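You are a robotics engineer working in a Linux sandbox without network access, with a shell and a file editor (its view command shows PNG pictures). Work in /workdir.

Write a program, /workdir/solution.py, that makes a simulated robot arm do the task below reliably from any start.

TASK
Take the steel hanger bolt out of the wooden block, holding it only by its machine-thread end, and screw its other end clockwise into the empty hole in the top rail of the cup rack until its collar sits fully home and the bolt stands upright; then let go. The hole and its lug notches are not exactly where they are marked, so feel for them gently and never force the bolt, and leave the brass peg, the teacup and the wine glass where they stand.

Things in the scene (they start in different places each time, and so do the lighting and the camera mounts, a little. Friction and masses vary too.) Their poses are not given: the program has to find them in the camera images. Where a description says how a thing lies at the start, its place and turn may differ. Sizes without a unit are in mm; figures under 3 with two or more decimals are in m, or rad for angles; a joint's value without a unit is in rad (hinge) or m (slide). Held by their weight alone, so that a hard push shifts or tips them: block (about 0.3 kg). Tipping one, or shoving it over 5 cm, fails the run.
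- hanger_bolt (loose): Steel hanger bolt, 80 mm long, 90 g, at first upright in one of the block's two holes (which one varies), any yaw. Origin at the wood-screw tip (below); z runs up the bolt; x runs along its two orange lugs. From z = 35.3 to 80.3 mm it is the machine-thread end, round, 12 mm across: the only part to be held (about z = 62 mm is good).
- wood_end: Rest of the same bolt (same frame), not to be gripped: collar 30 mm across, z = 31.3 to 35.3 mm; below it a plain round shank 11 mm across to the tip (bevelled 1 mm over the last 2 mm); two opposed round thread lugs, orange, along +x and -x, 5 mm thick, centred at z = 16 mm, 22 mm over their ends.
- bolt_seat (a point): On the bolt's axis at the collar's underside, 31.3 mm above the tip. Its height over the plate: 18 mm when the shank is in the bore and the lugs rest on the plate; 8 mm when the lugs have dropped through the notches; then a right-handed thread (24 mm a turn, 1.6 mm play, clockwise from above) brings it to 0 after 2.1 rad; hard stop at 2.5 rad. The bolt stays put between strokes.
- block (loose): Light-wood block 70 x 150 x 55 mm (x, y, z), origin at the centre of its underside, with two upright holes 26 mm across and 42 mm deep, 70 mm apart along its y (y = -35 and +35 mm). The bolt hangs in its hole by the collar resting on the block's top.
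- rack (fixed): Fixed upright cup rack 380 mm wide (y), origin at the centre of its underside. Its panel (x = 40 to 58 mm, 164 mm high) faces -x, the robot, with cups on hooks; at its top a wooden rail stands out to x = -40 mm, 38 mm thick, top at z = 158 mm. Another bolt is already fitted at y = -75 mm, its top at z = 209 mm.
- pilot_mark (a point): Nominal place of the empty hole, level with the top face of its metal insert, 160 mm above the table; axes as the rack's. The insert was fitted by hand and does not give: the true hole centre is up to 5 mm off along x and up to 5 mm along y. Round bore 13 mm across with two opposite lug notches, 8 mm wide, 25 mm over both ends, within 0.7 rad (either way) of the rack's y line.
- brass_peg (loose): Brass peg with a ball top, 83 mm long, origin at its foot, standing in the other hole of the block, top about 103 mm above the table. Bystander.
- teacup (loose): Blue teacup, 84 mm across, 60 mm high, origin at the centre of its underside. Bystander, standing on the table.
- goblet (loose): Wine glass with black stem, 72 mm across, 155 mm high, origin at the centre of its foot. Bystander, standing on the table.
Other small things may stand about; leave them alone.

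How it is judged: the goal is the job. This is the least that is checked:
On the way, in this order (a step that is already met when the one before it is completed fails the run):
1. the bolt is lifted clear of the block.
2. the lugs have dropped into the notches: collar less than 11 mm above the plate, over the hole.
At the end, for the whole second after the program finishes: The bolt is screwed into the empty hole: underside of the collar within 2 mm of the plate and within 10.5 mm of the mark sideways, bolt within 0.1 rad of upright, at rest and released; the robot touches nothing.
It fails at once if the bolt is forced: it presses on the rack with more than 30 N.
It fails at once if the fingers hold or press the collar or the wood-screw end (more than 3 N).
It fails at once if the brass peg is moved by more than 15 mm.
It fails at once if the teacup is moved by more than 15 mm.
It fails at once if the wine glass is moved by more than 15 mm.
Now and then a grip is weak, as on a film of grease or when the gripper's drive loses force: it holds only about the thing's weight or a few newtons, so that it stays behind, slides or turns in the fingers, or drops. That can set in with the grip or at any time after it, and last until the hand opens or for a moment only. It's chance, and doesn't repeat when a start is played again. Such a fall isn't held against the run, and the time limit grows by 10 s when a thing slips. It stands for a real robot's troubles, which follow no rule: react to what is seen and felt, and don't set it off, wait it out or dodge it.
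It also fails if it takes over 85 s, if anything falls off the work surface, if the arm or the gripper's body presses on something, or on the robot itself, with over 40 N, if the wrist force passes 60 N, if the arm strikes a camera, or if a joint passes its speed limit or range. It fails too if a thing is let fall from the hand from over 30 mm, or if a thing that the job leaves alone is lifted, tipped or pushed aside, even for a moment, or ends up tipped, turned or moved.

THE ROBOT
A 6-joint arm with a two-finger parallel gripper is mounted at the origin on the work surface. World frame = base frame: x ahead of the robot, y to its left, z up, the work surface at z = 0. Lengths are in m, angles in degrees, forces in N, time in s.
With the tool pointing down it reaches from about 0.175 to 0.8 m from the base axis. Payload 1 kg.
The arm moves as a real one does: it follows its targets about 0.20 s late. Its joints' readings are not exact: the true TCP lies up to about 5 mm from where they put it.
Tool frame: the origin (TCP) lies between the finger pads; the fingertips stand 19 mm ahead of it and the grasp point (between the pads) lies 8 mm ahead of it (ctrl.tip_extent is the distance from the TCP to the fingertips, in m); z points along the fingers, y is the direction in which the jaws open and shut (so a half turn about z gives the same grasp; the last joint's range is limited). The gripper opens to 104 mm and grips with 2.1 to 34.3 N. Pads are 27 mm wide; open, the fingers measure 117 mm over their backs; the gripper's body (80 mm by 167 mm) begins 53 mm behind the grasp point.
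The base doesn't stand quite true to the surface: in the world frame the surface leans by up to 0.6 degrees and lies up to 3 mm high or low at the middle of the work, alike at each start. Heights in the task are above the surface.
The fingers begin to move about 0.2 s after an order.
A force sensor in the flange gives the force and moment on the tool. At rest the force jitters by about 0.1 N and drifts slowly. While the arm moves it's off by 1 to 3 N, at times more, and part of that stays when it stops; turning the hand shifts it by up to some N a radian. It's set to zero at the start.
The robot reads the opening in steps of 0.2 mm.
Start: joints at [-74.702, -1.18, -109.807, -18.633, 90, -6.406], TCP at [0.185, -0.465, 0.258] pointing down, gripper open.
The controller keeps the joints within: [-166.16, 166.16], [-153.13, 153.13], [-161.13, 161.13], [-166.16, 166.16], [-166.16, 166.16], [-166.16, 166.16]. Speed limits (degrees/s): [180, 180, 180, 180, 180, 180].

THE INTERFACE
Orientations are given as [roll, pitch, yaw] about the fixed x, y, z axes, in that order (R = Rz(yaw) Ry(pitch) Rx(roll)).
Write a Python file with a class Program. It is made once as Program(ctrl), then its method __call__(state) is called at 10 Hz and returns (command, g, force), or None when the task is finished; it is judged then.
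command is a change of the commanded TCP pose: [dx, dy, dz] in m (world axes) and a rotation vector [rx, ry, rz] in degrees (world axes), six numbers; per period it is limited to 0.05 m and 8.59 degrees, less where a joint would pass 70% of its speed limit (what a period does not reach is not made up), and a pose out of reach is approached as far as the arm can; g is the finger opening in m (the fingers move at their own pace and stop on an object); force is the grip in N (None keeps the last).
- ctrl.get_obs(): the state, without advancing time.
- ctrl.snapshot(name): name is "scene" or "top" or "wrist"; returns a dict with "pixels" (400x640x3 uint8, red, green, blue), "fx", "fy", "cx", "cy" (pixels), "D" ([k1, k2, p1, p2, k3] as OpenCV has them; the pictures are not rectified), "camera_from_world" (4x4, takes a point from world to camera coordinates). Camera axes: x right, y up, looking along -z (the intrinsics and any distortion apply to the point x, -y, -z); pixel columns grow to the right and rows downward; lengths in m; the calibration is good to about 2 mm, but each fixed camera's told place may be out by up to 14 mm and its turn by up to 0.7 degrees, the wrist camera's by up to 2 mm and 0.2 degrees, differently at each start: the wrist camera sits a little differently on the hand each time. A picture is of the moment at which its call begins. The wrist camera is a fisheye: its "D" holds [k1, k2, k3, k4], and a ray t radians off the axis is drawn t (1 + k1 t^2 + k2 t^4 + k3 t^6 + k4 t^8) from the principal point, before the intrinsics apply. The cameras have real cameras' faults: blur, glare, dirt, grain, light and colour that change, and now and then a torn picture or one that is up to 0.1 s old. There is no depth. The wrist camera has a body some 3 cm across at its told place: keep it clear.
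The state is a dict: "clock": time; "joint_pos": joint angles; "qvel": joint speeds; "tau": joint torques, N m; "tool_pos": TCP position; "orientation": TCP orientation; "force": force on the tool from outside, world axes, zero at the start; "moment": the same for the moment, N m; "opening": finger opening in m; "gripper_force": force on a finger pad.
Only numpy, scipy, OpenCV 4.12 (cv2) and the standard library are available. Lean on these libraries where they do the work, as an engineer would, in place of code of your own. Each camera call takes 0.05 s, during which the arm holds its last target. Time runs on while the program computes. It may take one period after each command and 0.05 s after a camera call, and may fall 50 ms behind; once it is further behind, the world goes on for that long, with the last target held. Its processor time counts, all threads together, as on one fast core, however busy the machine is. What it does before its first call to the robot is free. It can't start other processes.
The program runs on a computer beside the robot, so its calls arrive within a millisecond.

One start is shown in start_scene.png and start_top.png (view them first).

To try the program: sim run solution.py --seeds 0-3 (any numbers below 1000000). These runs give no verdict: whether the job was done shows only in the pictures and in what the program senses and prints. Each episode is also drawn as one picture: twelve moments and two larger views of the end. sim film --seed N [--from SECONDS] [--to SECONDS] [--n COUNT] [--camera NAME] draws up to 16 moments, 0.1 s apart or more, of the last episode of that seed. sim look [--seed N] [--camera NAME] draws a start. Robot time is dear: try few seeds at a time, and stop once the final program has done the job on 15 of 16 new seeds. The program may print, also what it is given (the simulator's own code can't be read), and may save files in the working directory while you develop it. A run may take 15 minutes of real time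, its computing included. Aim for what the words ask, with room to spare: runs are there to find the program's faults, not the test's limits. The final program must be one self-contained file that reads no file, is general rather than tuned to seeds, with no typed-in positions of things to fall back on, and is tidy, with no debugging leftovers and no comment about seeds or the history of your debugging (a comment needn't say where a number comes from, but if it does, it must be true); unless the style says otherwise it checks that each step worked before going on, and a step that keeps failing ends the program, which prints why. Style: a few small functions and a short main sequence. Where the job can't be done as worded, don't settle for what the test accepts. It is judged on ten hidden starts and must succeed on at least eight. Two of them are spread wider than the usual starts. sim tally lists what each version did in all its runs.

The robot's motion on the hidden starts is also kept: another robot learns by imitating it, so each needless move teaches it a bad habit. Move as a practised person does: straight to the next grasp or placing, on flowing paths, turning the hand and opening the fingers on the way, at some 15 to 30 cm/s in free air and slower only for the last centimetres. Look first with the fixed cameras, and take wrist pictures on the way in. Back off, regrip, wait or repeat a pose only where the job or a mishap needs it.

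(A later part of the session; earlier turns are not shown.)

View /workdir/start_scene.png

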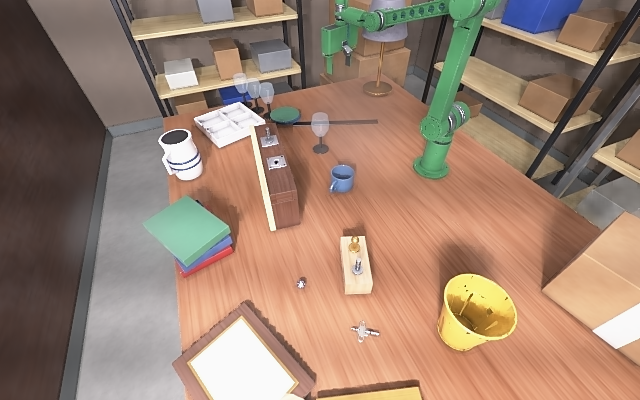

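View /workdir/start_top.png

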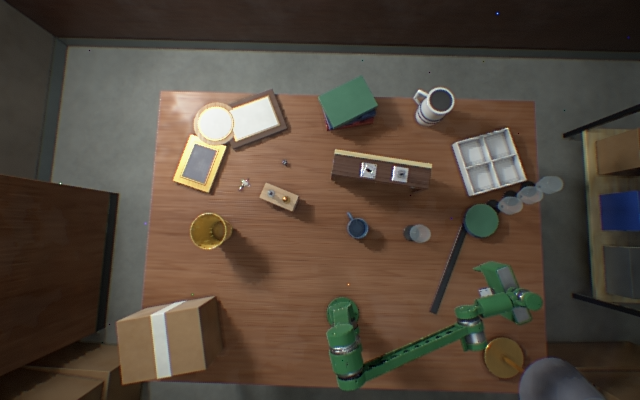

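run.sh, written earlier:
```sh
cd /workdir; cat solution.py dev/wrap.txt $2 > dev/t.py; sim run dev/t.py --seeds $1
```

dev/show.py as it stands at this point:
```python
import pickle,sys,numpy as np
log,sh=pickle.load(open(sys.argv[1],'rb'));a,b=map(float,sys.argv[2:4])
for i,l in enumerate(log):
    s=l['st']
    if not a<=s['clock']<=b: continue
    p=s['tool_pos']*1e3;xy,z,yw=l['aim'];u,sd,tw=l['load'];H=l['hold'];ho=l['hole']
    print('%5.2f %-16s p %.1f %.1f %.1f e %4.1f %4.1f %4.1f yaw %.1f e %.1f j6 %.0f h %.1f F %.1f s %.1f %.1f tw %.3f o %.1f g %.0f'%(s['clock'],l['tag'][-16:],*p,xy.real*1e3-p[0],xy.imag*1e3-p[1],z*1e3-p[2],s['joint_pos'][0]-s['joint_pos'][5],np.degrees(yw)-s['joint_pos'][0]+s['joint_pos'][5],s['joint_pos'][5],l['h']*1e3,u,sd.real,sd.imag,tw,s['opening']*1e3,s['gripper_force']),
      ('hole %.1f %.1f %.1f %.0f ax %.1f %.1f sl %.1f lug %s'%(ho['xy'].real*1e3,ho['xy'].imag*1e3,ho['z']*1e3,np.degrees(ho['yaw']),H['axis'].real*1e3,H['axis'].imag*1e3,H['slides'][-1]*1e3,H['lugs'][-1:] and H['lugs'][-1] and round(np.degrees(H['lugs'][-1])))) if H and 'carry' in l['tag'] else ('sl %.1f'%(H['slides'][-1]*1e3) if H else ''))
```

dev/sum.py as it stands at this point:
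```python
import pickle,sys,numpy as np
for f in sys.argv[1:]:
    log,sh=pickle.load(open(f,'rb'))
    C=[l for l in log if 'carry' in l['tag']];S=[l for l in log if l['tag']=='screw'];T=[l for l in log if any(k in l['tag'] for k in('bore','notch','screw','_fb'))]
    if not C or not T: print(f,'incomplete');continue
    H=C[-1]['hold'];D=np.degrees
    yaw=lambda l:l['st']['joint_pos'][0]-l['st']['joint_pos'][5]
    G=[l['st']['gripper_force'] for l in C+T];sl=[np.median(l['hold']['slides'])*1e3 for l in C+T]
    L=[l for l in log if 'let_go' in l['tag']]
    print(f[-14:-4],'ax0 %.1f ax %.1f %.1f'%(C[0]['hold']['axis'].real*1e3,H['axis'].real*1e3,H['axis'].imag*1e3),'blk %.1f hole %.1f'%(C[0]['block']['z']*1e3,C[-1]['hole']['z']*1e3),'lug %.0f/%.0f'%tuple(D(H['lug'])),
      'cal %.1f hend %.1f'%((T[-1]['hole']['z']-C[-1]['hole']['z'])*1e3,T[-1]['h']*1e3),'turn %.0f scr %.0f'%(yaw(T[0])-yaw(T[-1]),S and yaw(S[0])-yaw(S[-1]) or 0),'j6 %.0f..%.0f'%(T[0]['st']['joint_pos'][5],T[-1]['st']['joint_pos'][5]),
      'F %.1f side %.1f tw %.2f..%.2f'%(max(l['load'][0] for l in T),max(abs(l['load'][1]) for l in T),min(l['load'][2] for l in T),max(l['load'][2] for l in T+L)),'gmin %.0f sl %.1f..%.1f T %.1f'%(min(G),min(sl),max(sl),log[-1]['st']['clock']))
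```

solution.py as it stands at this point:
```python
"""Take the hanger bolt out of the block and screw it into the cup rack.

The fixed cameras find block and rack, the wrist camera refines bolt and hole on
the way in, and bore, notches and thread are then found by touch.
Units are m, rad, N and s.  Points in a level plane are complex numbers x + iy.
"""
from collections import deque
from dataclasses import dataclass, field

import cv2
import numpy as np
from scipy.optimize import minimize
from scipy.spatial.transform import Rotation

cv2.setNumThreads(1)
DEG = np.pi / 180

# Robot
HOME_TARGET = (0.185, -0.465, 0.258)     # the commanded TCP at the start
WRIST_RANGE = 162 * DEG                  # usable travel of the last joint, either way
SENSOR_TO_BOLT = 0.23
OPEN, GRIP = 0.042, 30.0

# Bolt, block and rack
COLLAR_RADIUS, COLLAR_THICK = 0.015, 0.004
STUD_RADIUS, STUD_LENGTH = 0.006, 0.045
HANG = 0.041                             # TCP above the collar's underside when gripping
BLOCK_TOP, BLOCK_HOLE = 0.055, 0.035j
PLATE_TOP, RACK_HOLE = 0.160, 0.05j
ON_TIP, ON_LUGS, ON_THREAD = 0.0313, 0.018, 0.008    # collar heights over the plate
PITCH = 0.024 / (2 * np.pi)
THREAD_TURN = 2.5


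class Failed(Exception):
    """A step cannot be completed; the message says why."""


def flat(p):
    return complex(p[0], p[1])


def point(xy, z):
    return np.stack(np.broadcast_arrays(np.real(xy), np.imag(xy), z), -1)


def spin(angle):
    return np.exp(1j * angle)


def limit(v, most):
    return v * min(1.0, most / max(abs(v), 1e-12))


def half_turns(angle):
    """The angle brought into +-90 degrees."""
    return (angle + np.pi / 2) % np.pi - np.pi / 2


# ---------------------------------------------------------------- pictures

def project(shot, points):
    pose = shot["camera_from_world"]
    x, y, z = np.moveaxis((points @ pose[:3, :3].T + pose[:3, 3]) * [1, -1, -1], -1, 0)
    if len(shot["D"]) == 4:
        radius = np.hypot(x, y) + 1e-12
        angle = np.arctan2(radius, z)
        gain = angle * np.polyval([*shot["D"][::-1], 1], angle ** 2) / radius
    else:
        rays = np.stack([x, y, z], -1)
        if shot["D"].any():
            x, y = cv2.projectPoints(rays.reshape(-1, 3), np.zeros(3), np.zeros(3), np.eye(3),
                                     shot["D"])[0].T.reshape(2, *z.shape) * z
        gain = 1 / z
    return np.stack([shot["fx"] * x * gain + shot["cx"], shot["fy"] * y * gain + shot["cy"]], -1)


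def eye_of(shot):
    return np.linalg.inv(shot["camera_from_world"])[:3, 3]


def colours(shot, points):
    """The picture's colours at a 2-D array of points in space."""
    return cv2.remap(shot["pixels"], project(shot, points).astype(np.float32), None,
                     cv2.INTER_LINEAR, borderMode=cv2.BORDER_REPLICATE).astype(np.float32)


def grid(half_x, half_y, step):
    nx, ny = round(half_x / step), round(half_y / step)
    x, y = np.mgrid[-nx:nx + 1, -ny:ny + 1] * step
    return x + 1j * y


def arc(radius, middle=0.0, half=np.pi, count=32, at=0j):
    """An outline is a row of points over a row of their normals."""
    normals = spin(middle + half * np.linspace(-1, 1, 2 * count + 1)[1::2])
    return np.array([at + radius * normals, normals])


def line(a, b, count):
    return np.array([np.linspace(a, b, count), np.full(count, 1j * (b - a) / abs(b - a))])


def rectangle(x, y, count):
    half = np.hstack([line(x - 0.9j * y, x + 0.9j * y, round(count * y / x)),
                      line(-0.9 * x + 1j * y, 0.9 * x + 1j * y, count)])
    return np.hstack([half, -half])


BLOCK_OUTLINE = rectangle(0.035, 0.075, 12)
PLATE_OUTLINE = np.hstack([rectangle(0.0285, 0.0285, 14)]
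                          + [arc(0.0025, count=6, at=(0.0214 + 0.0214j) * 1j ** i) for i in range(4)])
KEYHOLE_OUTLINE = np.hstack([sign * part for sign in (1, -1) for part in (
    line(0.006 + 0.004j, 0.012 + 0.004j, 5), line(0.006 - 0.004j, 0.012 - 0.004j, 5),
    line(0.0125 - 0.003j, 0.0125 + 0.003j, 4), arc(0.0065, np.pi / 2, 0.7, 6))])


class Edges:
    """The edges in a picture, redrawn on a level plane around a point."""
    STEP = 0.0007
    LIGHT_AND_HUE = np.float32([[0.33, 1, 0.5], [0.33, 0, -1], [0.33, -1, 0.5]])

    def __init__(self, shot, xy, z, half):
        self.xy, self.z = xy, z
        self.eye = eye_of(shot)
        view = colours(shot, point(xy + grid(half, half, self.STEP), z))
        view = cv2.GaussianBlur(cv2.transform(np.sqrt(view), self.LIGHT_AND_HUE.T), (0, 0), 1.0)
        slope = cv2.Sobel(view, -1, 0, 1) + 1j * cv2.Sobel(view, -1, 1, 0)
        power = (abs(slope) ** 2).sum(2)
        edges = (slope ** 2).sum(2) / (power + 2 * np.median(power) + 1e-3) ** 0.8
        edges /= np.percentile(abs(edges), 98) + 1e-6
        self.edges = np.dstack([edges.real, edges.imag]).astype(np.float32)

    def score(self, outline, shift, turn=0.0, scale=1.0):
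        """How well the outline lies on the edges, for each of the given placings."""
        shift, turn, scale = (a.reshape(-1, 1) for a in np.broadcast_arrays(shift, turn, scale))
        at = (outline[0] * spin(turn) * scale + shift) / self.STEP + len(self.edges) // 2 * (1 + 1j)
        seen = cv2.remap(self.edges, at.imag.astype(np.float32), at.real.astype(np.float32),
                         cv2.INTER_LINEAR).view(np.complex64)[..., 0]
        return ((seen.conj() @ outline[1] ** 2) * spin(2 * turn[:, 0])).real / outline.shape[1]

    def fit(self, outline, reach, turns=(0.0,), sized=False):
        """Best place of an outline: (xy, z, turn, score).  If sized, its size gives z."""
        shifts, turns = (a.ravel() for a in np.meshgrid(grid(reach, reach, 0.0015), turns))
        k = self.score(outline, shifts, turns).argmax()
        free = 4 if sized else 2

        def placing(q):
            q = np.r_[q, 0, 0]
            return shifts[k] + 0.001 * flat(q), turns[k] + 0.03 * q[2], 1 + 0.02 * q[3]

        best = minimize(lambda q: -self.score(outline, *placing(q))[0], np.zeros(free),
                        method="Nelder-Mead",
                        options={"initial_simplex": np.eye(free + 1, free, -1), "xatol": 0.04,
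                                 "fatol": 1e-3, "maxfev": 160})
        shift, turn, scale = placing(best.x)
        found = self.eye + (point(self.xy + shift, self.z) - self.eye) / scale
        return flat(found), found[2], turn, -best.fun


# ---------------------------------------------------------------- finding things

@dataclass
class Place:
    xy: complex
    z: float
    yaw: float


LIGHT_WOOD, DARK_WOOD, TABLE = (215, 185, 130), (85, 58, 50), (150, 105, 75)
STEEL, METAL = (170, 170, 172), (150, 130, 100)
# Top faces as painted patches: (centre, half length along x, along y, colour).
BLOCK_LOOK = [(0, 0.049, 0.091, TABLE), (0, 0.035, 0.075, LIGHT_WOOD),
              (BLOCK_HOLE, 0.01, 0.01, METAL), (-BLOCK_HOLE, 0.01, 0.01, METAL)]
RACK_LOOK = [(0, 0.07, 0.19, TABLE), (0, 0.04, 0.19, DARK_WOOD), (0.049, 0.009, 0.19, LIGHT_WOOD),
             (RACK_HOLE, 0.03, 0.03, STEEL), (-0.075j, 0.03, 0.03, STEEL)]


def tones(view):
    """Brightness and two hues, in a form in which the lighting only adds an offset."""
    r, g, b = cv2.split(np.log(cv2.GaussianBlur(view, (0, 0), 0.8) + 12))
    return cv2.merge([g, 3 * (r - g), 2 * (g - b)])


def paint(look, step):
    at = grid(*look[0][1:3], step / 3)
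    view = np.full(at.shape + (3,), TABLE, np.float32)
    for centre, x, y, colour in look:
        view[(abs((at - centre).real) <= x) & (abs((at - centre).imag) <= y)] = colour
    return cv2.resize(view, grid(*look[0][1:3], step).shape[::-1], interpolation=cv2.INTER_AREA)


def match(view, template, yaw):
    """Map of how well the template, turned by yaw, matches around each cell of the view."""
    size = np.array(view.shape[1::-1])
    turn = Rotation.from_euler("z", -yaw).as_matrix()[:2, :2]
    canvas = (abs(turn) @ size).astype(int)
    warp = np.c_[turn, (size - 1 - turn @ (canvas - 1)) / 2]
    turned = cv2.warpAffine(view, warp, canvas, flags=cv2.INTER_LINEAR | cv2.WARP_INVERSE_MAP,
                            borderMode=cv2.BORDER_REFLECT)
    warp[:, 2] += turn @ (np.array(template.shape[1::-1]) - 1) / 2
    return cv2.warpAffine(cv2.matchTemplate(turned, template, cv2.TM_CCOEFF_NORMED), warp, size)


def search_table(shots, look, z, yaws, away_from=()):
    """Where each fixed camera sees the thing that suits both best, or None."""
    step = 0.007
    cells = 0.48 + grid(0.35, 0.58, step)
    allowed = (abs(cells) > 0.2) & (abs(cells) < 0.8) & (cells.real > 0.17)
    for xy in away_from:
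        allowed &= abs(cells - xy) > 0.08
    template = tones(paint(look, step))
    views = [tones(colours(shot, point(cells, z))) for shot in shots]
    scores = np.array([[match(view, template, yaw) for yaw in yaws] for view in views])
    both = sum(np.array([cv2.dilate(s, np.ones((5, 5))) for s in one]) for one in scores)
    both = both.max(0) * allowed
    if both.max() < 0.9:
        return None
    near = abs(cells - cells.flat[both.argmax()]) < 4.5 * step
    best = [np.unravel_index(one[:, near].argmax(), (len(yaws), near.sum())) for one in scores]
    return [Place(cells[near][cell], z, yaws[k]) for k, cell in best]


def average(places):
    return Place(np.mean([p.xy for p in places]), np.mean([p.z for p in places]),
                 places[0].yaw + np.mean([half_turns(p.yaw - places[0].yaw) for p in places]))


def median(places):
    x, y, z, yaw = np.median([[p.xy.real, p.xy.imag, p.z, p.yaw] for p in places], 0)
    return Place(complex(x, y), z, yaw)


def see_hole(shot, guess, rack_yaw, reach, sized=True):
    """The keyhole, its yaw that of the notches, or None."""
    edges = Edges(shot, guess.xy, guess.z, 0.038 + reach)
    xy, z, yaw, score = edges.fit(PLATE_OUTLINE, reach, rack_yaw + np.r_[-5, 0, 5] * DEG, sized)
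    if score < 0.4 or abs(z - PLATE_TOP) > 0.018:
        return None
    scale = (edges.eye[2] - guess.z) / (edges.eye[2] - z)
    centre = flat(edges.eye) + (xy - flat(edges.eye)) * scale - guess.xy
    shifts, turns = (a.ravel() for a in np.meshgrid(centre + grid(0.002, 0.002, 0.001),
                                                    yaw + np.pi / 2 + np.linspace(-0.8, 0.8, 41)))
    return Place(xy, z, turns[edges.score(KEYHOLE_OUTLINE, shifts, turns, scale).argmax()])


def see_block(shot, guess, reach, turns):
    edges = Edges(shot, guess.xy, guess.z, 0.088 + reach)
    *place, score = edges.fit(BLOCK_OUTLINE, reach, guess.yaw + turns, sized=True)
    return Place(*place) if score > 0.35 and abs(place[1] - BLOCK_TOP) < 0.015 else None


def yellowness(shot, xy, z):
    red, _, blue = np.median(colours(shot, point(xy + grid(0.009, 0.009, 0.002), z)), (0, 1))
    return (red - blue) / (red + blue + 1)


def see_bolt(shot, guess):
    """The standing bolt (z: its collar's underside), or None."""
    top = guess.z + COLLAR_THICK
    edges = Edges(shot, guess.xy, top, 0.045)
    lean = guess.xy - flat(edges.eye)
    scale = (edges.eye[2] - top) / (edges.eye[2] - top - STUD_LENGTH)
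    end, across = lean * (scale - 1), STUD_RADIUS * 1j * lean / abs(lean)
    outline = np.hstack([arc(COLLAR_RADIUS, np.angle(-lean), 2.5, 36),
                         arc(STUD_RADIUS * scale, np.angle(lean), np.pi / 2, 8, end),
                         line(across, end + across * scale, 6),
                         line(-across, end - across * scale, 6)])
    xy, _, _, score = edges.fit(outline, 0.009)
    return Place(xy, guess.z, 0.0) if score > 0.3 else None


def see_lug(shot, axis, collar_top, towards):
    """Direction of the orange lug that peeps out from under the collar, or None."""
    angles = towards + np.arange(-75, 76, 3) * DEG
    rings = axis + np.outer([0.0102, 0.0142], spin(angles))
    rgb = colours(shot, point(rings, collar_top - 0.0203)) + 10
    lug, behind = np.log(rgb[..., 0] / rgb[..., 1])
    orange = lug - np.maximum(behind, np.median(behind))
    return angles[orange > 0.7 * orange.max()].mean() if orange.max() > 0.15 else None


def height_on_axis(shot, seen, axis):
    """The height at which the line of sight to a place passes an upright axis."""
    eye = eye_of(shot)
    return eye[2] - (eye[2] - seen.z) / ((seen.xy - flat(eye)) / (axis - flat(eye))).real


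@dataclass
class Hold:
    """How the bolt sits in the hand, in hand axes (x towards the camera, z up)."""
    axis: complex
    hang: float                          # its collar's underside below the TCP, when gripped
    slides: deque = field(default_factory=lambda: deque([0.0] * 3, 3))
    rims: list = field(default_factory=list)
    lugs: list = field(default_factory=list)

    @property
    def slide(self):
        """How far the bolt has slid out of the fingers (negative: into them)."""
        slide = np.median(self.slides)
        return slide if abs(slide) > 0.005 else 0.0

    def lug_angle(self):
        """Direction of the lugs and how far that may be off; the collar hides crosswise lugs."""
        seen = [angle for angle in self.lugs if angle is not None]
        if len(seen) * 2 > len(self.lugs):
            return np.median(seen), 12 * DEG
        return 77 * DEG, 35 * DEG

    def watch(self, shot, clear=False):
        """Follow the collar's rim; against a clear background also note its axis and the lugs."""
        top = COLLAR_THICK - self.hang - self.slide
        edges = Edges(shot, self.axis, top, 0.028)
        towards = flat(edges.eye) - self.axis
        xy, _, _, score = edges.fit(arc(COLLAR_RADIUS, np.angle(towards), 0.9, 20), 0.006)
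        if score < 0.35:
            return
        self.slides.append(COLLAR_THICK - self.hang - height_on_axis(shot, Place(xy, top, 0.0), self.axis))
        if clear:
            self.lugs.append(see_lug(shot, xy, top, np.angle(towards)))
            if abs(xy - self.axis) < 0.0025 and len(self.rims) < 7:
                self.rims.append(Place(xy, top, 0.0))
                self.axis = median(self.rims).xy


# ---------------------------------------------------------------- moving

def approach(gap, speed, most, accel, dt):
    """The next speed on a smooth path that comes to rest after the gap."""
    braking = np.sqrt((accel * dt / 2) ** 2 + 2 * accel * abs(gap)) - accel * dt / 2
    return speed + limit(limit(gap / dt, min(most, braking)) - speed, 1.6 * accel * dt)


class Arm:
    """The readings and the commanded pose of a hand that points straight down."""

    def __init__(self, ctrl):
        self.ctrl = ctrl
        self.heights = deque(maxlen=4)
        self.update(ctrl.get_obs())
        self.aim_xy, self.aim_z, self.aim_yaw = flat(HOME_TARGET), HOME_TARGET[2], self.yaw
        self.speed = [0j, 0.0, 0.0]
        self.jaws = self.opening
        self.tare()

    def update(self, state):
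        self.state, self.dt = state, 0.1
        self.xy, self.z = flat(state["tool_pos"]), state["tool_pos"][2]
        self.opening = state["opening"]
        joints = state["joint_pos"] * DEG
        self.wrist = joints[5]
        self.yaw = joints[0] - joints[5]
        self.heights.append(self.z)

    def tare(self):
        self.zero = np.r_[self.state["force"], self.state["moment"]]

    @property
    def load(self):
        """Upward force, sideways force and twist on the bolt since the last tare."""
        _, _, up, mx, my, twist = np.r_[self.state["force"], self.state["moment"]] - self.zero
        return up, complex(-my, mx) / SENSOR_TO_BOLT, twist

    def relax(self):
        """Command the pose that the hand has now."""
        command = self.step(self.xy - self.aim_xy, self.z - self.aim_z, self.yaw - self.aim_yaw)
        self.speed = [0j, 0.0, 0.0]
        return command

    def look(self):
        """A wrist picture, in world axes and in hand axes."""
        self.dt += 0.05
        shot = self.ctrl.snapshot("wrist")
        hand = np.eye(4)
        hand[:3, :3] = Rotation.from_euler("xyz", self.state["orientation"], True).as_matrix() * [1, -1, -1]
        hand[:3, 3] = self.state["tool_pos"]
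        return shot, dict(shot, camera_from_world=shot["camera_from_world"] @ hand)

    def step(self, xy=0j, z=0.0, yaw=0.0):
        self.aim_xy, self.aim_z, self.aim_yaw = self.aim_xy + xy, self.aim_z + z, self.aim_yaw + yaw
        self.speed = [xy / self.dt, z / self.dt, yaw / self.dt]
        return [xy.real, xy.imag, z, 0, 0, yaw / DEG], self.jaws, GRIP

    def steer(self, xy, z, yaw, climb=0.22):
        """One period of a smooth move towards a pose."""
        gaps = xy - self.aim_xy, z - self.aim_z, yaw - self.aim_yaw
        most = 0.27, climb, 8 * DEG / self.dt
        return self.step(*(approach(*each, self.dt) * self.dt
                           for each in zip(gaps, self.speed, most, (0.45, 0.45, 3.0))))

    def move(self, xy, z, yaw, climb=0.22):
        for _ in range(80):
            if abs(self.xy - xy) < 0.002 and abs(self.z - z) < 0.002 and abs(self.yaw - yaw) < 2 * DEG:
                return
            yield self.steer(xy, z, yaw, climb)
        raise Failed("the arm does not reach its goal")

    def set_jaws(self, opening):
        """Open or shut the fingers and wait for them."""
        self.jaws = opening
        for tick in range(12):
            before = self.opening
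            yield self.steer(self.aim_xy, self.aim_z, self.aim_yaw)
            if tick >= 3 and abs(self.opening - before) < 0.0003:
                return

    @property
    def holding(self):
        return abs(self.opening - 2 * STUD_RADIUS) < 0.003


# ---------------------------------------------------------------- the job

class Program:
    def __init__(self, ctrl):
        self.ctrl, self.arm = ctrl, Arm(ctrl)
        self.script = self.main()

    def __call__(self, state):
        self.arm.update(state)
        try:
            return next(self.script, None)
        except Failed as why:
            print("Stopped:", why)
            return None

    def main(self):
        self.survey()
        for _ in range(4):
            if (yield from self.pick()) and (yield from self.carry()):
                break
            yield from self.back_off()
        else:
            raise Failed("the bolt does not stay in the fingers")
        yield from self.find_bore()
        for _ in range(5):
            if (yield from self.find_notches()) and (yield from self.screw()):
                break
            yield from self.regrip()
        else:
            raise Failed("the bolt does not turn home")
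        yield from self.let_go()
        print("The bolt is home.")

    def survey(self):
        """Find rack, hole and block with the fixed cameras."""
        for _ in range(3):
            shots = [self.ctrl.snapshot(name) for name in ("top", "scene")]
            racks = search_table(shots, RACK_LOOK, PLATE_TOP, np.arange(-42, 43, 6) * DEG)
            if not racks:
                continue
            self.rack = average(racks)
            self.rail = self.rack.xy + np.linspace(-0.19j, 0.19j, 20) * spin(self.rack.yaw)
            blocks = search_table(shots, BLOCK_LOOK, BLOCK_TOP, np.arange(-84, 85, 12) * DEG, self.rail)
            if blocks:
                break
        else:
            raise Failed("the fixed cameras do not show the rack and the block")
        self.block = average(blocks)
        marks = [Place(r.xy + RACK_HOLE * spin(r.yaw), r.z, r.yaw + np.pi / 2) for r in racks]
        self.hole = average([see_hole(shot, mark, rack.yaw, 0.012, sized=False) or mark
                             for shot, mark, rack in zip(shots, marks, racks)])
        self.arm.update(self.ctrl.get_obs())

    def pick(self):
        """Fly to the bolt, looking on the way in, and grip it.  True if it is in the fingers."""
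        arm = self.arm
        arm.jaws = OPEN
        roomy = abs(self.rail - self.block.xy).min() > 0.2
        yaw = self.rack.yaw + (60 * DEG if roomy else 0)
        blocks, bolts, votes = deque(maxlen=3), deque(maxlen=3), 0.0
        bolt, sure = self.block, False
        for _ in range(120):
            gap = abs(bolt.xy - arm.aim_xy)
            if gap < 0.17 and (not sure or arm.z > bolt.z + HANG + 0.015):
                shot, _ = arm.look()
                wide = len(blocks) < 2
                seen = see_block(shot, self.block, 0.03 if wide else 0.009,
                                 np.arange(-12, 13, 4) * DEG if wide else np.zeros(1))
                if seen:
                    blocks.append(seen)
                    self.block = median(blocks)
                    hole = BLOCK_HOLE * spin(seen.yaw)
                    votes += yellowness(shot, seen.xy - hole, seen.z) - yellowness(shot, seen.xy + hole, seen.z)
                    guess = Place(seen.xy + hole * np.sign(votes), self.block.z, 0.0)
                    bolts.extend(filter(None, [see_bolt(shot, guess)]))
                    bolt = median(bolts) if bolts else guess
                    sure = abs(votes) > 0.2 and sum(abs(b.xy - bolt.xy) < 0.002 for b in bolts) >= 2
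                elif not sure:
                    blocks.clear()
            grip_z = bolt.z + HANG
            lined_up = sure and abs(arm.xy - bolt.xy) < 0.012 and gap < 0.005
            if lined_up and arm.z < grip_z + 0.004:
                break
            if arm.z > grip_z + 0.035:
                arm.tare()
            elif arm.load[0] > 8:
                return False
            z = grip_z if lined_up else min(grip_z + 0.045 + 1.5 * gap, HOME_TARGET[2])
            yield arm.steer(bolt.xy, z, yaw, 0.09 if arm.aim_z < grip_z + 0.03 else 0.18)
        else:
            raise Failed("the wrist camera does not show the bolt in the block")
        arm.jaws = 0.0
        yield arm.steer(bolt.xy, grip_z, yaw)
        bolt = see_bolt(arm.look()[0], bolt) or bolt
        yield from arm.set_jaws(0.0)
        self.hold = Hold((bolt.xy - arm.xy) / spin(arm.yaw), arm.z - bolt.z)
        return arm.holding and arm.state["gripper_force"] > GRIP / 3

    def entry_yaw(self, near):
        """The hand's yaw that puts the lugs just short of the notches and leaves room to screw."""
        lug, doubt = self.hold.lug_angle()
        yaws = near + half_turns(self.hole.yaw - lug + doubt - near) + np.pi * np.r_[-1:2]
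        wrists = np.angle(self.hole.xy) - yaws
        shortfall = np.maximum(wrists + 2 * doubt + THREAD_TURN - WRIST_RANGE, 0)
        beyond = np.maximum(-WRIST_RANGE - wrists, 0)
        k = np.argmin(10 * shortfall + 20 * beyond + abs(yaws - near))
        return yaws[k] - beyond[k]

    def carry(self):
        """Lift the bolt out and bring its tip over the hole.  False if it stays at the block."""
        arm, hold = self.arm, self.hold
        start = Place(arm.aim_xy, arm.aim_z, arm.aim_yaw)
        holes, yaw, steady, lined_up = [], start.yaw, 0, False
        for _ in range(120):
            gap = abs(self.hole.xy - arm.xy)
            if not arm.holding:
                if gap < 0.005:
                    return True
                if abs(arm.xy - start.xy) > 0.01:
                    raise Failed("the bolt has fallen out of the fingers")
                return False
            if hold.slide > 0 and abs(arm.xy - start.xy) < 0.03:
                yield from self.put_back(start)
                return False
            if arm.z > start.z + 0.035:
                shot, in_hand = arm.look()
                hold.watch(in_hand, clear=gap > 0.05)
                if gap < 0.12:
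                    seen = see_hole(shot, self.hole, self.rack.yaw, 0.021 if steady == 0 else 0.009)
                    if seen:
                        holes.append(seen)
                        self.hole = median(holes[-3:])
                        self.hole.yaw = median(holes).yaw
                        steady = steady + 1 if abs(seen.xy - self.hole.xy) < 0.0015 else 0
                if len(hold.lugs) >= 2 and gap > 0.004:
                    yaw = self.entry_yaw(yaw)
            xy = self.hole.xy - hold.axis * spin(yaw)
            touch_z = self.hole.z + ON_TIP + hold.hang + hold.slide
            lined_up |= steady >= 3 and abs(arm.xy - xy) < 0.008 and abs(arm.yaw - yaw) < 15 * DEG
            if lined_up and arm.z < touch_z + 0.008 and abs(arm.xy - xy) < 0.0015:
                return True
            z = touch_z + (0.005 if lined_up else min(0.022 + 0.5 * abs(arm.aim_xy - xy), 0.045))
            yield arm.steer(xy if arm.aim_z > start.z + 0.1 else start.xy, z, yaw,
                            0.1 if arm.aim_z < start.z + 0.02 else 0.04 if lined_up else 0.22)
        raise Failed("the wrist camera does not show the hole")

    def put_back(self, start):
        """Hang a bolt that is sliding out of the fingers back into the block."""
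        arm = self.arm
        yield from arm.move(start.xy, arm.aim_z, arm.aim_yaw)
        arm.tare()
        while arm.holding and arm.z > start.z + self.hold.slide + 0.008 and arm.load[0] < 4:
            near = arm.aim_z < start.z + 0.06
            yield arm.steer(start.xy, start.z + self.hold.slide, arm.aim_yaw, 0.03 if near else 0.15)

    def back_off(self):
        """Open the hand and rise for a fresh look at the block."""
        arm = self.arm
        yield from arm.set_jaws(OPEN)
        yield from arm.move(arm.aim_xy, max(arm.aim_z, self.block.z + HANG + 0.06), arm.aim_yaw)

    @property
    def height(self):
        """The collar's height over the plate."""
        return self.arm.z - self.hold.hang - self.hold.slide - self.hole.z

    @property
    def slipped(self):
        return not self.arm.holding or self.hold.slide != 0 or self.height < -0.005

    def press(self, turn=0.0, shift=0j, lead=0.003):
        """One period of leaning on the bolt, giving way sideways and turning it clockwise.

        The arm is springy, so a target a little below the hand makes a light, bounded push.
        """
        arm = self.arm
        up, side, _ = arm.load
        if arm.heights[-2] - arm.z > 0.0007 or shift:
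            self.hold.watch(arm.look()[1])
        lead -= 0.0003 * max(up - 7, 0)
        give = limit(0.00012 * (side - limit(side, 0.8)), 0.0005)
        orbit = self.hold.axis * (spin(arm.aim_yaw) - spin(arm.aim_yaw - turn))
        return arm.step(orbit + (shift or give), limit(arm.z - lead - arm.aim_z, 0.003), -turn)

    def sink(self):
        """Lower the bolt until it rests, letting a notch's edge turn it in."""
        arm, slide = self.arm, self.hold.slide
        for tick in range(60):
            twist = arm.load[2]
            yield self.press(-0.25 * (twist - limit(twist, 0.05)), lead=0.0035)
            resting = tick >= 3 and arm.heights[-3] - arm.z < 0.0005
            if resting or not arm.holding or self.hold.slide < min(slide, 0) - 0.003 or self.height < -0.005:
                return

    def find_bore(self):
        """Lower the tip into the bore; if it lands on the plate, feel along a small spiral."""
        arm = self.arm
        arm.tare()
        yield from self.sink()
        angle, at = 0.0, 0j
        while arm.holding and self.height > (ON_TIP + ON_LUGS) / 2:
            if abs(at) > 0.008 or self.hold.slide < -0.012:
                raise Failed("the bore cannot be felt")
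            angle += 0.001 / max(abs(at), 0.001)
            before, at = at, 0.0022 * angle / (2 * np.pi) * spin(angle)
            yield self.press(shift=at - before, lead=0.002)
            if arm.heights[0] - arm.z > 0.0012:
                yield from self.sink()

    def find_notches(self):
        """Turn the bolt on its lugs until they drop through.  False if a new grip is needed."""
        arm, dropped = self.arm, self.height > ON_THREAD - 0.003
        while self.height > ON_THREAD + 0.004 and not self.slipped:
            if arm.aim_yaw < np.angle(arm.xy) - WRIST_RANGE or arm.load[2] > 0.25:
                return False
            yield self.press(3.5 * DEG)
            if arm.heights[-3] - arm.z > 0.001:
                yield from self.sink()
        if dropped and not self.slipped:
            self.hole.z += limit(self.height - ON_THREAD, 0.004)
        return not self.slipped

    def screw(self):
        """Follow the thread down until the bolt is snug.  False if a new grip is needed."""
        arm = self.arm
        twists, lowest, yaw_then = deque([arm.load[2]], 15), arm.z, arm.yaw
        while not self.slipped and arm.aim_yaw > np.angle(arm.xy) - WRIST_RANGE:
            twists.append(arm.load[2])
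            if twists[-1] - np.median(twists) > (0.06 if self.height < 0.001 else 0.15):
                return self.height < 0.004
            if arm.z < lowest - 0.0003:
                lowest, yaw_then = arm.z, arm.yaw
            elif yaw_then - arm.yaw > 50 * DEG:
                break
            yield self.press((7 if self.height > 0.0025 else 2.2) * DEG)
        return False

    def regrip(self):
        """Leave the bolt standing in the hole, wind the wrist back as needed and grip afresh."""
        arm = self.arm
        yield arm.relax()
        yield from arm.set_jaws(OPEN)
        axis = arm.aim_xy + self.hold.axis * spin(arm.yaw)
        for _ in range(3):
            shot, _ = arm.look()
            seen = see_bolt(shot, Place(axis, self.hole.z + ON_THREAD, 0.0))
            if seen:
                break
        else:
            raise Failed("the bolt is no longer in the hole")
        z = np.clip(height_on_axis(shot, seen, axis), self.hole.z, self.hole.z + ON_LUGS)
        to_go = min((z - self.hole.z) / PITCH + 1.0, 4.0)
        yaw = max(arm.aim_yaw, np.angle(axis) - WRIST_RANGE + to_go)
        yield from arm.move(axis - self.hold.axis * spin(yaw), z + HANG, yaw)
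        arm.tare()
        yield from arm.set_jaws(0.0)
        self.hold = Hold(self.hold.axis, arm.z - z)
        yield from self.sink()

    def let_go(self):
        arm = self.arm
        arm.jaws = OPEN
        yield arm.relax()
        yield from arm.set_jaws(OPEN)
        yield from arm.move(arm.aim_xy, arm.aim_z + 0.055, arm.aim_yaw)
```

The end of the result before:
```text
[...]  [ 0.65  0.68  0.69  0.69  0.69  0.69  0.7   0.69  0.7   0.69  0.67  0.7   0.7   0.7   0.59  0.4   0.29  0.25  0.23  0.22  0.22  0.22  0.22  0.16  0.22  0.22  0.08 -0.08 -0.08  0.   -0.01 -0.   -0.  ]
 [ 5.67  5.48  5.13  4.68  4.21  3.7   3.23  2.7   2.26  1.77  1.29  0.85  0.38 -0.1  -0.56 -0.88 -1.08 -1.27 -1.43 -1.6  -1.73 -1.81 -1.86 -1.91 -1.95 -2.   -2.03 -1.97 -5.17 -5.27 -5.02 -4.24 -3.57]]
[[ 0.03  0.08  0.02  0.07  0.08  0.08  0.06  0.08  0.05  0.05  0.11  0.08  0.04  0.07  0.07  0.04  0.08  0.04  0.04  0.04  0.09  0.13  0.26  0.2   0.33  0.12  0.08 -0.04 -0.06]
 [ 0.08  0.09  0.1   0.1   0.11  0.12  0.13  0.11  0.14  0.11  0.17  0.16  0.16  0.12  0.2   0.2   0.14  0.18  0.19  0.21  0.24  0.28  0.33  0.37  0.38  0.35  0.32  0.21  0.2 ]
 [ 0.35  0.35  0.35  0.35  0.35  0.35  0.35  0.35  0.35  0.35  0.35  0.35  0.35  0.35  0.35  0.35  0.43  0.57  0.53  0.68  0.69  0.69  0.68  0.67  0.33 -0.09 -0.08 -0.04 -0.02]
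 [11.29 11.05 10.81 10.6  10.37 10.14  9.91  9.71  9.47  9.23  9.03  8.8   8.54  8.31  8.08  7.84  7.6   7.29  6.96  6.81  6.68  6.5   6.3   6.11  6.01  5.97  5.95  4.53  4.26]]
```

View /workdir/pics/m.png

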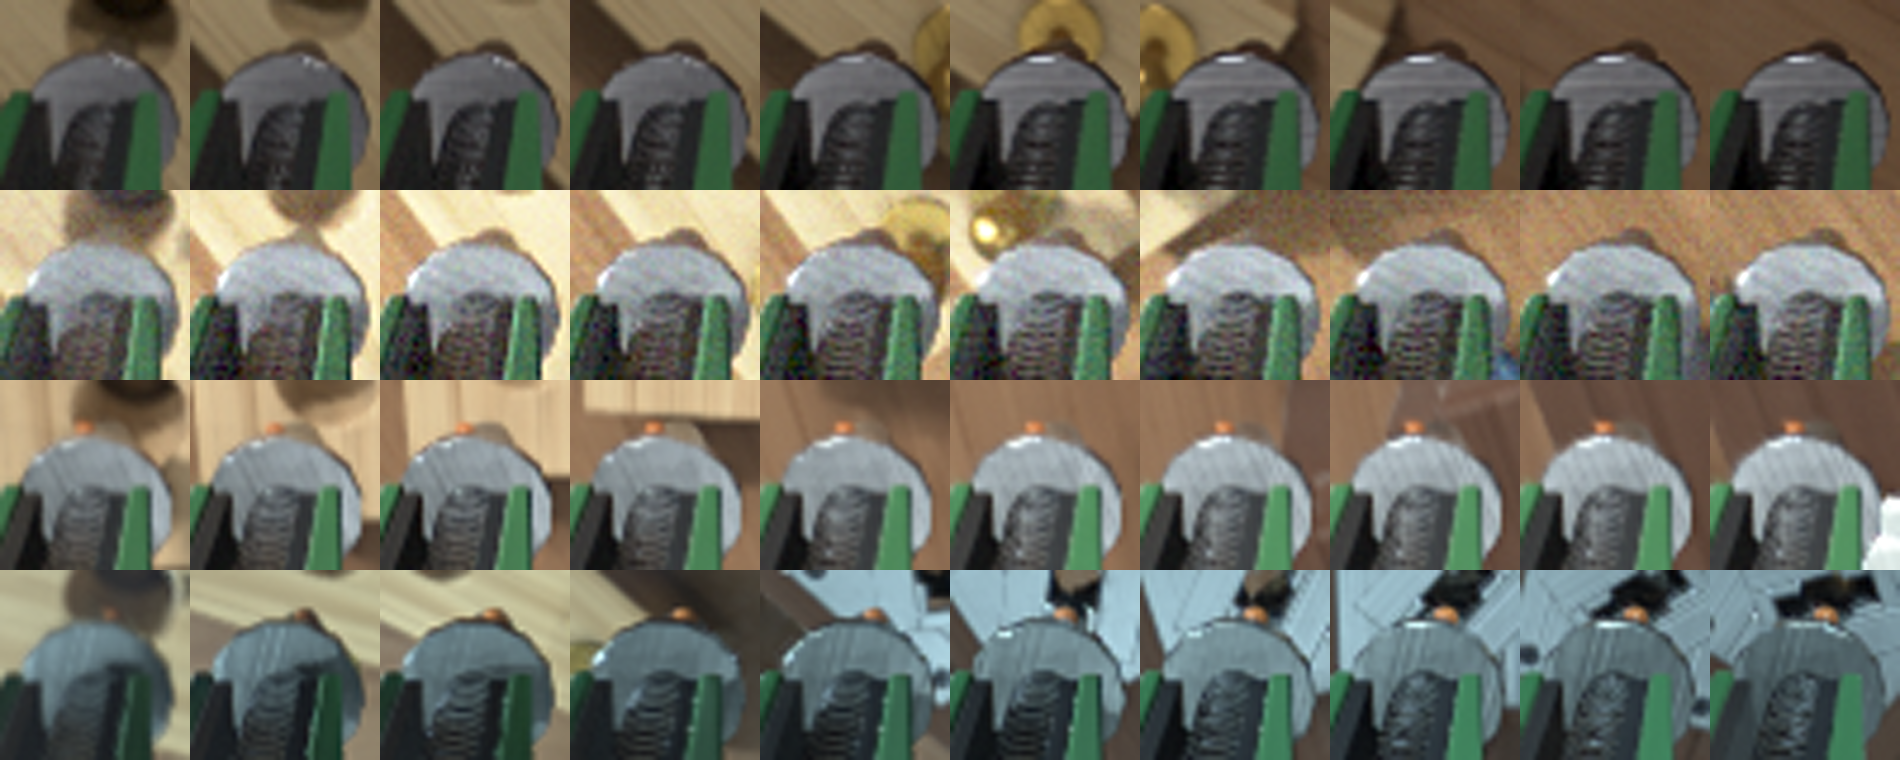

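```bash
cd /workdir; python3 - <<'E'
s=open('solution.py').read()
a=s.index('def see_lug'); b=s.index('# ---------------------------------------------------------------- moving')
s=s[:a]+'''LUG_ANGLES = np.arange(-87, 64, 3) * DEG     # the side of the bolt that faces the wrist camera


@dataclass
class Hold:
    """How the bolt sits in the hand, in hand axes (x towards the camera, z up)."""
    axis: complex
    hang: float                          # its collar's underside below the TCP, when gripped
    slides: deque = field(default_factory=lambda: deque([0.0] * 3, 3))
    rims: list = field(default_factory=list)
    orange: list = field(default_factory=list)

    @property
    def slide(self):
        """How far the bolt has slid out of the fingers."""
        slide = np.median(self.slides)
        return slide if slide > 0.004 else 0.0

    def lug_angle(self):
        """Direction of the lugs and how far that may be off; the collar hides crosswise lugs."""
        orange = np.mean(self.orange, 0)
        if orange.max() < 0.11:
            return LUG_ANGLES.mean() + np.pi / 2, 35 * DEG
        return LUG_ANGLES[orange > 0.8 * orange.max()].mean(), 12 * DEG

    def watch(self, shot):
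        """Follow the collar's rim, and look for an orange lug peeping out from under it."""
        middle = COLLAR_THICK / 2 - self.hang
        edges = Edges(shot, self.axis, middle - self.slide, 0.028)
        towards = flat(edges.eye) - self.axis
        xy, z, _, score = edges.fit(arc(COLLAR_RADIUS, np.angle(towards), 0.9, 20), 0.006)
        if score < 0.45:
            return
        # A collar that seems to have come towards the camera has slid down.
        self.slides.append(middle - edges.eye[2] + (edges.eye[2] - z) * (towards / (flat(edges.eye) - xy)).real)
        if abs(xy - self.axis) < 0.003 and len(self.rims) < 7:
            self.rims.append(Place(xy, z, 0.0))
            self.axis = median(self.rims).xy
        rings = xy + np.outer([0.0105, 0.012, 0.0155], spin(LUG_ANGLES))
        rgb = colours(shot, point(rings, z - LUG_BELOW_COLLAR)) + 10
        *lug, behind = np.log(rgb[..., 0] / rgb[..., 1])
        self.orange.append(np.max(lug, 0) - np.maximum(behind, np.median(behind)))


'''+s[b:]
s=s.replace('''def eye_of(shot):
    return np.linalg.inv(shot["camera_from_world"])[:3, 3]


''','').replace('eye_of(shot)','np.linalg.inv(shot["camera_from_world"])[:3, 3]')
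s=s.replace('HANG = 0.041   ','LUG_BELOW_COLLAR = 0.018\nHANG = 0.041   ')
s=s.replace("PITCH = 0.024 / (2 * np.pi)\nTHREAD_TURN = 2.5\n","PITCH = 0.024 / (2 * np.pi)\nTHREAD_TURN = 2.4\n")
s=s.replace('''        joints = state["joint_pos"] * DEG
        self.wrist = joints[5]
        self.yaw = joints[0] - joints[5]
''','''        self.base = state["joint_pos"][0] * DEG
        self.yaw = self.base - state["joint_pos"][5] * DEG
''')
s=s.replace('''    def relax(self):''','''    def wrist_at(self, xy, yaw):
        """The last joint's angle in that pose; the arm's plane runs beside the base axis."""
        beside = (self.xy / spin(self.base)).imag
        return np.angle(xy) - np.arcsin(beside / abs(xy)) - yaw

    def relax(self):''')
s=s.replace("8 * DEG / self.dt","8.3 * DEG / self.dt").replace("(0.45, 0.45, 3.0)","(0.45, 0.45, 3.5)")
s=s.replace('''        return abs(self.opening - 2 * STUD_RADIUS) < 0.003
''','''        return abs(self.opening - 2 * STUD_RADIUS) < 0.003

    @property
    def firm(self):
        return self.holding and self.state["gripper_force"] > GRIP / 4
''')
s=s.replace('''arm.holding and arm.state["gripper_force"] > GRIP / 3''','arm.firm')
s=s.replace('''        roomy = abs(self.rail - self.block.xy).min() > 0.2
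        yaw = self.rack.yaw + (60 * DEG if roomy else 0)
''','''        yaw = self.pick_yaw
''')
s=s.replace('''        self.block = average(blocks)
''','''        self.block = average(blocks)
        # Near the rack the hand's long side must run along it; elsewhere it starts half-way
        # through the yaws that the hole may ask for.
        roomy = abs(rail - self.block.xy).min() > 0.19
        self.pick_yaw = self.rack.yaw + (65 * DEG if roomy else 0)
''').replace('self.rail','rail')
s=s.replace("lined_up = sure and abs(arm.xy - bolt.xy) < 0.012 and gap < 0.005","lined_up = sure and abs(arm.xy - bolt.xy) < 0.012 and gap < 0.005 and abs(arm.yaw - yaw) < 0.1")
s=s.replace('''            if (yield from self.find_notches()) and (yield from self.screw()):''','''            if (yield from self.screw()):''')
s=s.replace("wrists = np.angle(self.hole.xy) - yaws","wrists = self.arm.wrist_at(self.hole.xy, yaws)")
a=s.index('    def carry')
s=s[:a]+'''    def carry(self):
        """Lift the bolt out and bring its tip over the hole.  False if it stays at the block."""
        arm, hold = self.arm, self.hold
        start = Place(arm.aim_xy, arm.aim_z, arm.aim_yaw)
        holes, yaw, steady, lined_up = [], start.yaw, 0, False
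        for tick in range(150):
            gap = abs(self.hole.xy - arm.xy)
            if abs(arm.xy - start.xy) < 0.03 and (hold.slide or not arm.firm):
                yield from self.put_back(start)
                return False
            if not arm.holding and gap > 0.008:
                raise Failed("the bolt has fallen out of the fingers")
            due = tick % 3 == 0 or len(hold.orange) < 3 or gap < 0.1 and abs(arm.yaw - yaw) < 0.7
            if due and arm.z > start.z + 0.035:
                shot, in_hand = arm.look()
                if gap > 0.06:
                    hold.watch(in_hand)
                seen = gap < 0.12 and see_hole(shot, self.hole, self.rack.yaw, 0.009 if steady else 0.021)
                if seen:
                    holes.append(seen)
                    self.hole = median(holes[-3:])
                    self.hole.yaw = median(holes).yaw
                    steady = steady + 1 if abs(seen.xy - self.hole.xy) < 0.0015 else 0
                if len(hold.orange) >= 3 and not lined_up:
                    yaw = self.entry_yaw(yaw)
            xy = self.hole.xy - hold.axis * spin(yaw)
            self.home_z = self.hole.z + hold.hang + hold.slide
            if not lined_up:
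                arm.tare()
                lined_up = steady >= 3 and abs(arm.xy - xy) < 0.008 and abs(arm.yaw - yaw) < 0.25
            elif self.height < ON_TIP + 0.008 and abs(arm.xy - xy) < 0.0015 or arm.load[0] > 4:
                return True
            clearance = 0.005 if lined_up else min(0.022 + 0.5 * abs(arm.aim_xy - xy), 0.045)
            climb = 0.1 if arm.aim_z < start.z + 0.02 else 0.04 if lined_up else 0.22
            yield arm.steer(xy if arm.aim_z > start.z + 0.1 else start.xy,
                            self.home_z + ON_TIP + clearance, yaw, climb)
        raise Failed("the wrist camera does not show the hole")

    def put_back(self, start):
        """Hang a bolt that is not held firmly back into the block."""
        arm, z = self.arm, start.z + self.hold.slide
        for _ in range(50):
            if not arm.holding or arm.z < z + 0.005 and arm.aim_z < arm.z:
                return
            if arm.z > z + 0.04:
                arm.tare()
            elif arm.load[0] > 6:
                return
            over = abs(arm.xy - start.xy) < 0.003
            yield arm.steer(start.xy, z if over else max(z, arm.z), arm.aim_yaw,
                            0.04 if arm.aim_z < z + 0.04 else 0.15)

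    def back_off(self):
        """Open the hand and rise for a fresh look at the block."""
        arm = self.arm
        if arm.holding:
            yield arm.relax()
            yield from arm.set_jaws(OPEN)
        arm.jaws = OPEN
        yield from arm.move(arm.aim_xy, max(arm.aim_z, self.block.z + HANG + 0.06), arm.aim_yaw)

    @property
    def height(self):
        """The collar's height over the plate, as long as the bolt has not slid in the fingers."""
        return self.arm.z - self.home_z

    def press(self, turn=0.0, shift=0j, lead=0.003):
        """One period of leaning on the bolt, giving way sideways and turning it clockwise.

        The arm is springy, so a target a little below the hand makes a light, bounded push.
        """
        arm = self.arm
        up, side, _ = arm.load
        lead -= 0.0003 * max(up - 6, 0)
        give = limit(0.00012 * (side - limit(side, 0.8)), 0.0005)
        orbit = self.hold.axis * (spin(arm.aim_yaw) - spin(arm.aim_yaw - turn))
        return arm.step(orbit + (shift or give), limit(arm.z - lead - arm.aim_z, 0.003), -turn)

    def sink(self, lowest=0.003):
        """Lower the bolt until it rests.  False if the fingers slide on instead."""
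        arm = self.arm
        for tick in range(60):
            if not arm.holding or self.height < lowest:
                return False
            if tick > 3 and arm.heights[-3] - arm.z < 0.0005:
                break
            twist = arm.load[2] - self.free_twist
            yield self.press(-0.25 * (twist - limit(twist, 0.05)), lead=0.0033)
        return True

    def find_bore(self):
        """Lower the tip into the bore; if it lands on the plate, feel along a small spiral."""
        arm = self.arm
        if arm.load[0] < 3:
            arm.tare()
        self.free_twist = arm.load[2]
        yield from self.sink()
        angle, at = 0.0, 0j
        while arm.holding and self.height > (ON_TIP + ON_LUGS) / 2 and abs(arm.load[1]) < 6:
            if abs(at) > 0.008:
                raise Failed("the bore cannot be felt")
            angle += 0.0008 / max(abs(at), 0.001)
            before, at = at, 0.0022 * angle / (2 * np.pi) * spin(angle)
            yield self.press(shift=at - before, lead=0.002)
            if arm.heights[0] - arm.z > 0.001:
                yield from self.sink()

    def turn(self, threading):
        """Turn the bolt until it "drops", is "seated", gets "tight" or is "stuck".

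        Only if threading is the height known well enough to hurry and to expect the seat.
        """
        arm = self.arm
        trail, mark = [], (arm.z, arm.yaw)
        while arm.holding and self.height > -0.0035 and arm.wrist_at(arm.xy, arm.aim_yaw) < WRIST_RANGE:
            rate = (3 if not threading else 7 if self.height > 0.0022 else 2.2) * DEG
            trail.append((arm.z, arm.yaw, arm.state["tau"][5], arm.load[2]))
            z, yaw, motor, twist = np.array(trail).T
            self.free_twist = twist[-6:][:3].mean()
            if len(z) > 2 and z[-3] - z[-1] > (0.0016 if threading else 0.001):
                return "drops"
            if min(motor[-1] - np.median(motor), twist[-1] - self.free_twist) > 0.045 + 0.6 * rate:
                return "tight"
            earlier = z[yaw > yaw[-1] + 6 * DEG]
            if threading and abs(self.height) < 0.0012 and earlier.size and earlier[-1] - z[-1] < 0.0002:
                return "seated"
            if arm.z < mark[0] - 0.0005:
                mark = arm.z, arm.yaw
            elif mark[1] - arm.yaw > (50 if threading else 200) * DEG:
                break
            yield self.press(rate)
        return "stuck"

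    def screw(self):
        """Turn the lugs through the notches and down the thread.  False if a new grip is needed."""
        arm = self.arm
        event, through, tight_z = "drops", False, np.inf
        for _ in range(10):
            threading = event == "drops" and not through and self.height < ON_THREAD + 0.004
            if threading:
                if self.height < 0.003:
                    break
                through, self.home_z = True, arm.z - ON_THREAD
            event = yield from self.turn(threading)
            if event == "seated":
                return True
            if event == "tight":
                # The thread's end stops the bolt at the same height twice; a caught lug works free.
                if threading and self.height < 0.0012 or tight_z - arm.z < 0.0004:
                    return True
                tight_z = arm.z
                yield self.press(-8 * DEG)
                yield self.press(-8 * DEG)
            if event == "stuck" or not (yield from self.sink(-0.0035 if through else 0.003)):
                break
        return False

    def regrip(self):
        """Leave the bolt standing in the hole, wind the wrist back as needed and grip afresh."""
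        arm = self.arm
        room = np.clip(self.height / PITCH, 0.3, 3.0) + 0.9
        arm.jaws = OPEN
        yield arm.relax()
        yield from arm.set_jaws(OPEN)
        axis = arm.aim_xy + self.hold.axis * spin(arm.yaw)
        yaw = arm.aim_yaw + max(arm.wrist_at(axis, arm.aim_yaw) + room - WRIST_RANGE, 0)
        # This height suits the bolt wherever it stands, from on its lugs down to home.
        yield from arm.move(axis - self.hold.axis * spin(yaw), self.hole.z + HANG + 0.011, yaw)
        arm.tare()
        yield from arm.set_jaws(0.0)
        if not arm.holding:
            raise Failed("the bolt is not standing in the hole")
        self.home_z, self.free_twist = arm.z - ON_LUGS, 0.0
        yield from self.sink()

    def let_go(self):
        arm = self.arm
        arm.jaws = OPEN
        yield arm.relax()
        yield from arm.set_jaws(OPEN)
        if arm.opening < OPEN - 0.005:
            raise Failed("the fingers do not open")
        yield from arm.move(arm.aim_xy, arm.aim_z + 0.055, arm.aim_yaw)
'''
open('solution.py','w').write(s)
w=open('dev/wrap.txt').read()
w=w.replace("h=s.height if h else np.nan","h=s.height if hasattr(s,'home_z') else np.nan").replace("lugs=list(h.lugs),lug=h.lug_angle()","lugs=[np.mean(h.orange,0).max()/57.3] if h.orange else [],lug=h.lug_angle() if h.orange else (0,0)")
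open('dev/wrap.txt','w').write(w)
w=open('dev/show.py').read().replace("round(np.degrees(H['lugs'][-1]))","'%.2f %.0f'%(H['lugs'][-1]*57.3,np.degrees(H['lug'][0]))")
open('dev/show.py','w').write(w)
w=open('dev/sum.py').read().replace("l['tag']=='screw'","l['tag']=='screw.turn'").replace("(T[-1]['hole']['z']-C[-1]['hole']['z'])*1e3","((T[-1]['st']['tool_pos'][2]-T[-1]['h'])-(C[-1]['st']['tool_pos'][2]-C[-1]['h']))*1e3").replace("'lug %.0f/%.0f'%tuple(D(H['lug']))","'lug %.0f/%.0f (%.2f)'%(*D(H['lug']),H['lugs'][0]*57.3)").replace("'gmin","'Fentry %.1f'%max([l['load'][0] for l in T if l['h']>.023]+[0]),'gmin")
open('dev/sum.py','w').write(w)
E
mkdir -p data/old; mv data/r* data/old; sh dev/run.sh 6-11 | grep -v drawn; python3 dev/sum.py data/r*
```

```text
seed 6: ran (18.8 s, 0.1 s of it while the program computed)
  peaks (forces smoothed over 0.04 s; joint_speed as a share of its limit): {'wrist_N': 11.09, 'joint_speed': 0.45}
  printed:
    The bolt is home.
    /workdir/data/r8373183075.pkl PICK@0.0 set_jaws@4.5 CARRY@4.9 sink@8.6 FIND_BORE@9.0 sink@11.2 FIND_BORE@11.6 sink@12.1 turn@13.4 LET_GO@16.0 set_jaws@16.1 move@16.6 @17.5
seed 7: ran (19.48 s, 0.18 s of it while the program computed)
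  peaks (forces smoothed over 0.04 s; joint_speed as a share of its limit): {'wrist_N': 7.68, 'joint_speed': 0.55}
  printed:
    The bolt is home.
    /workdir/data/r8419939106.pkl PICK@0.0 set_jaws@4.5 CARRY@5.0 put_back@5.1 BACK_OFF@5.4 set_jaws@5.5 move@6.1 PICK@7.0 set_jaws@8.2 CARRY@8.7 sink@11.6 turn@14.1 LET_GO@16.7 set_jaws@16.8 move@17.3 @18.2
seed 8: ran (18.62 s, 0.12 s of it while the program computed)
  peaks (forces smoothed over 0.04 s; joint_speed as a share of its limit): {'wrist_N': 9.84, 'joint_speed': 0.45}
  printed:
    The bolt is home.
    /workdir/data/r8383644475.pkl PICK@0.0 set_jaws@4.6 CARRY@5.1 sink@8.5 FIND_BORE@9.3 sink@11.5 turn@13.1 LET_GO@15.8 set_jaws@15.9 move@16.4 @17.3
seed 9: ran (21.47 s, 0.33 s of it while the program computed)
  peaks (forces smoothed over 0.04 s; joint_speed as a share of its limit): {'wrist_N': 7.4, 'joint_speed': 0.33}
  printed:
    The bolt is home.
    /workdir/data/r8409515223.pkl PICK@0.0 set_jaws@4.5 CARRY@5.0 sink@8.4 FIND_BORE@8.9 sink@10.8 turn@12.6 SCREW@17.6 sink@17.8 turn@18.2 LET_GO@18.7 set_jaws@18.8 move@19.3 @20.2
seed 10: ran (18.67 s, 0.12 s of it while the program computed)
  peaks (forces smoothed over 0.04 s; joint_speed as a share of its limit): {'wrist_N': 8.47, 'joint_speed': 0.47}
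  printed:
    The bolt is home.
    /workdir/data/r8493433655.pkl PICK@0.0 set_jaws@4.9 CARRY@5.3 sink@9.7 turn@11.3 sink@12.6 turn@13.4 LET_GO@15.9 set_jaws@16.0 move@16.5 @17.4
seed 11: ran (19.18 s, 0.18 s of it while the program computed)
  peaks (forces smoothed over 0.04 s; joint_speed as a share of its limit): {'wrist_N': 9.57, 'joint_speed': 0.34}
  printed:
    The bolt is home.
    /workdir/data/r8497565157.pkl PICK@0.0 set_jaws@4.3 CARRY@4.8 sink@7.7 turn@10.0 SCREW@15.3 sink@15.5 turn@15.9 LET_GO@16.4 set_jaws@16.5 move@17.0 @17.9
6 run
8373183075 ax0 1.7 ax 1.7 -1.1 blk 58.9 hole 155.4 lug 78/35 (0.07) cal 3.2 hend 0.5 turn 137 scr 137 j6 -68..69 F 9.1 side 7.5 tw -0.05..0.26 Fentry 8.0 gmin 30 sl -6.5..0.0 T 17.5
8383644475 ax0 0.3 ax -1.4 1.9 blk 54.4 hole 157.0 lug 14/12 (0.18) cal -1.2 hend 0.5 turn 144 scr 144 j6 -97..46 F 9.6 side 5.1 tw -0.09..0.04 Fentry 9.6 gmin 30 sl -0.1..0.2 T 17.3
8409515223 ax0 -0.0 ax -1.5 0.2 blk 54.7 hole 153.9 lug -58/12 (0.15) cal -0.6 hend 5.2 turn 140 scr 140 j6 -41..99 F 9.5 side 1.9 tw -0.02..0.20 Fentry 7.9 gmin 17 sl -0.2..3.7 T 20.2
8419939106 ax0 0.3 ax -1.3 1.3 blk 56.2 hole 156.5 lug -16/12 (0.14) cal 1.7 hend 0.3 turn 142 scr 142 j6 -67..75 F 7.9 side 3.1 tw -0.08..0.01 Fentry 0.2 gmin 5 sl 0.0..0.2 T 18.2
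8493433655 ax0 0.4 ax 0.2 2.3 blk 54.1 hole 153.6 lug 78/35 (0.06) cal 2.4 hend 0.4 turn 175 scr 175 j6 -75..100 F 8.5 side 4.4 tw -0.10..0.05 Fentry 0.5 gmin 6 sl -5.0..0.0 T 17.4
8497565157 ax0 0.8 ax -1.2 -0.1 blk 57.9 hole 155.2 lug -10/12 (0.23) cal 0.0 hend 4.4 turn 150 scr 149 j6 -65..84 F 10.4 side 3.6 tw -0.08..0.20 Fentry 1.1 gmin 30 sl -0.2..0.4 T 17.9
```

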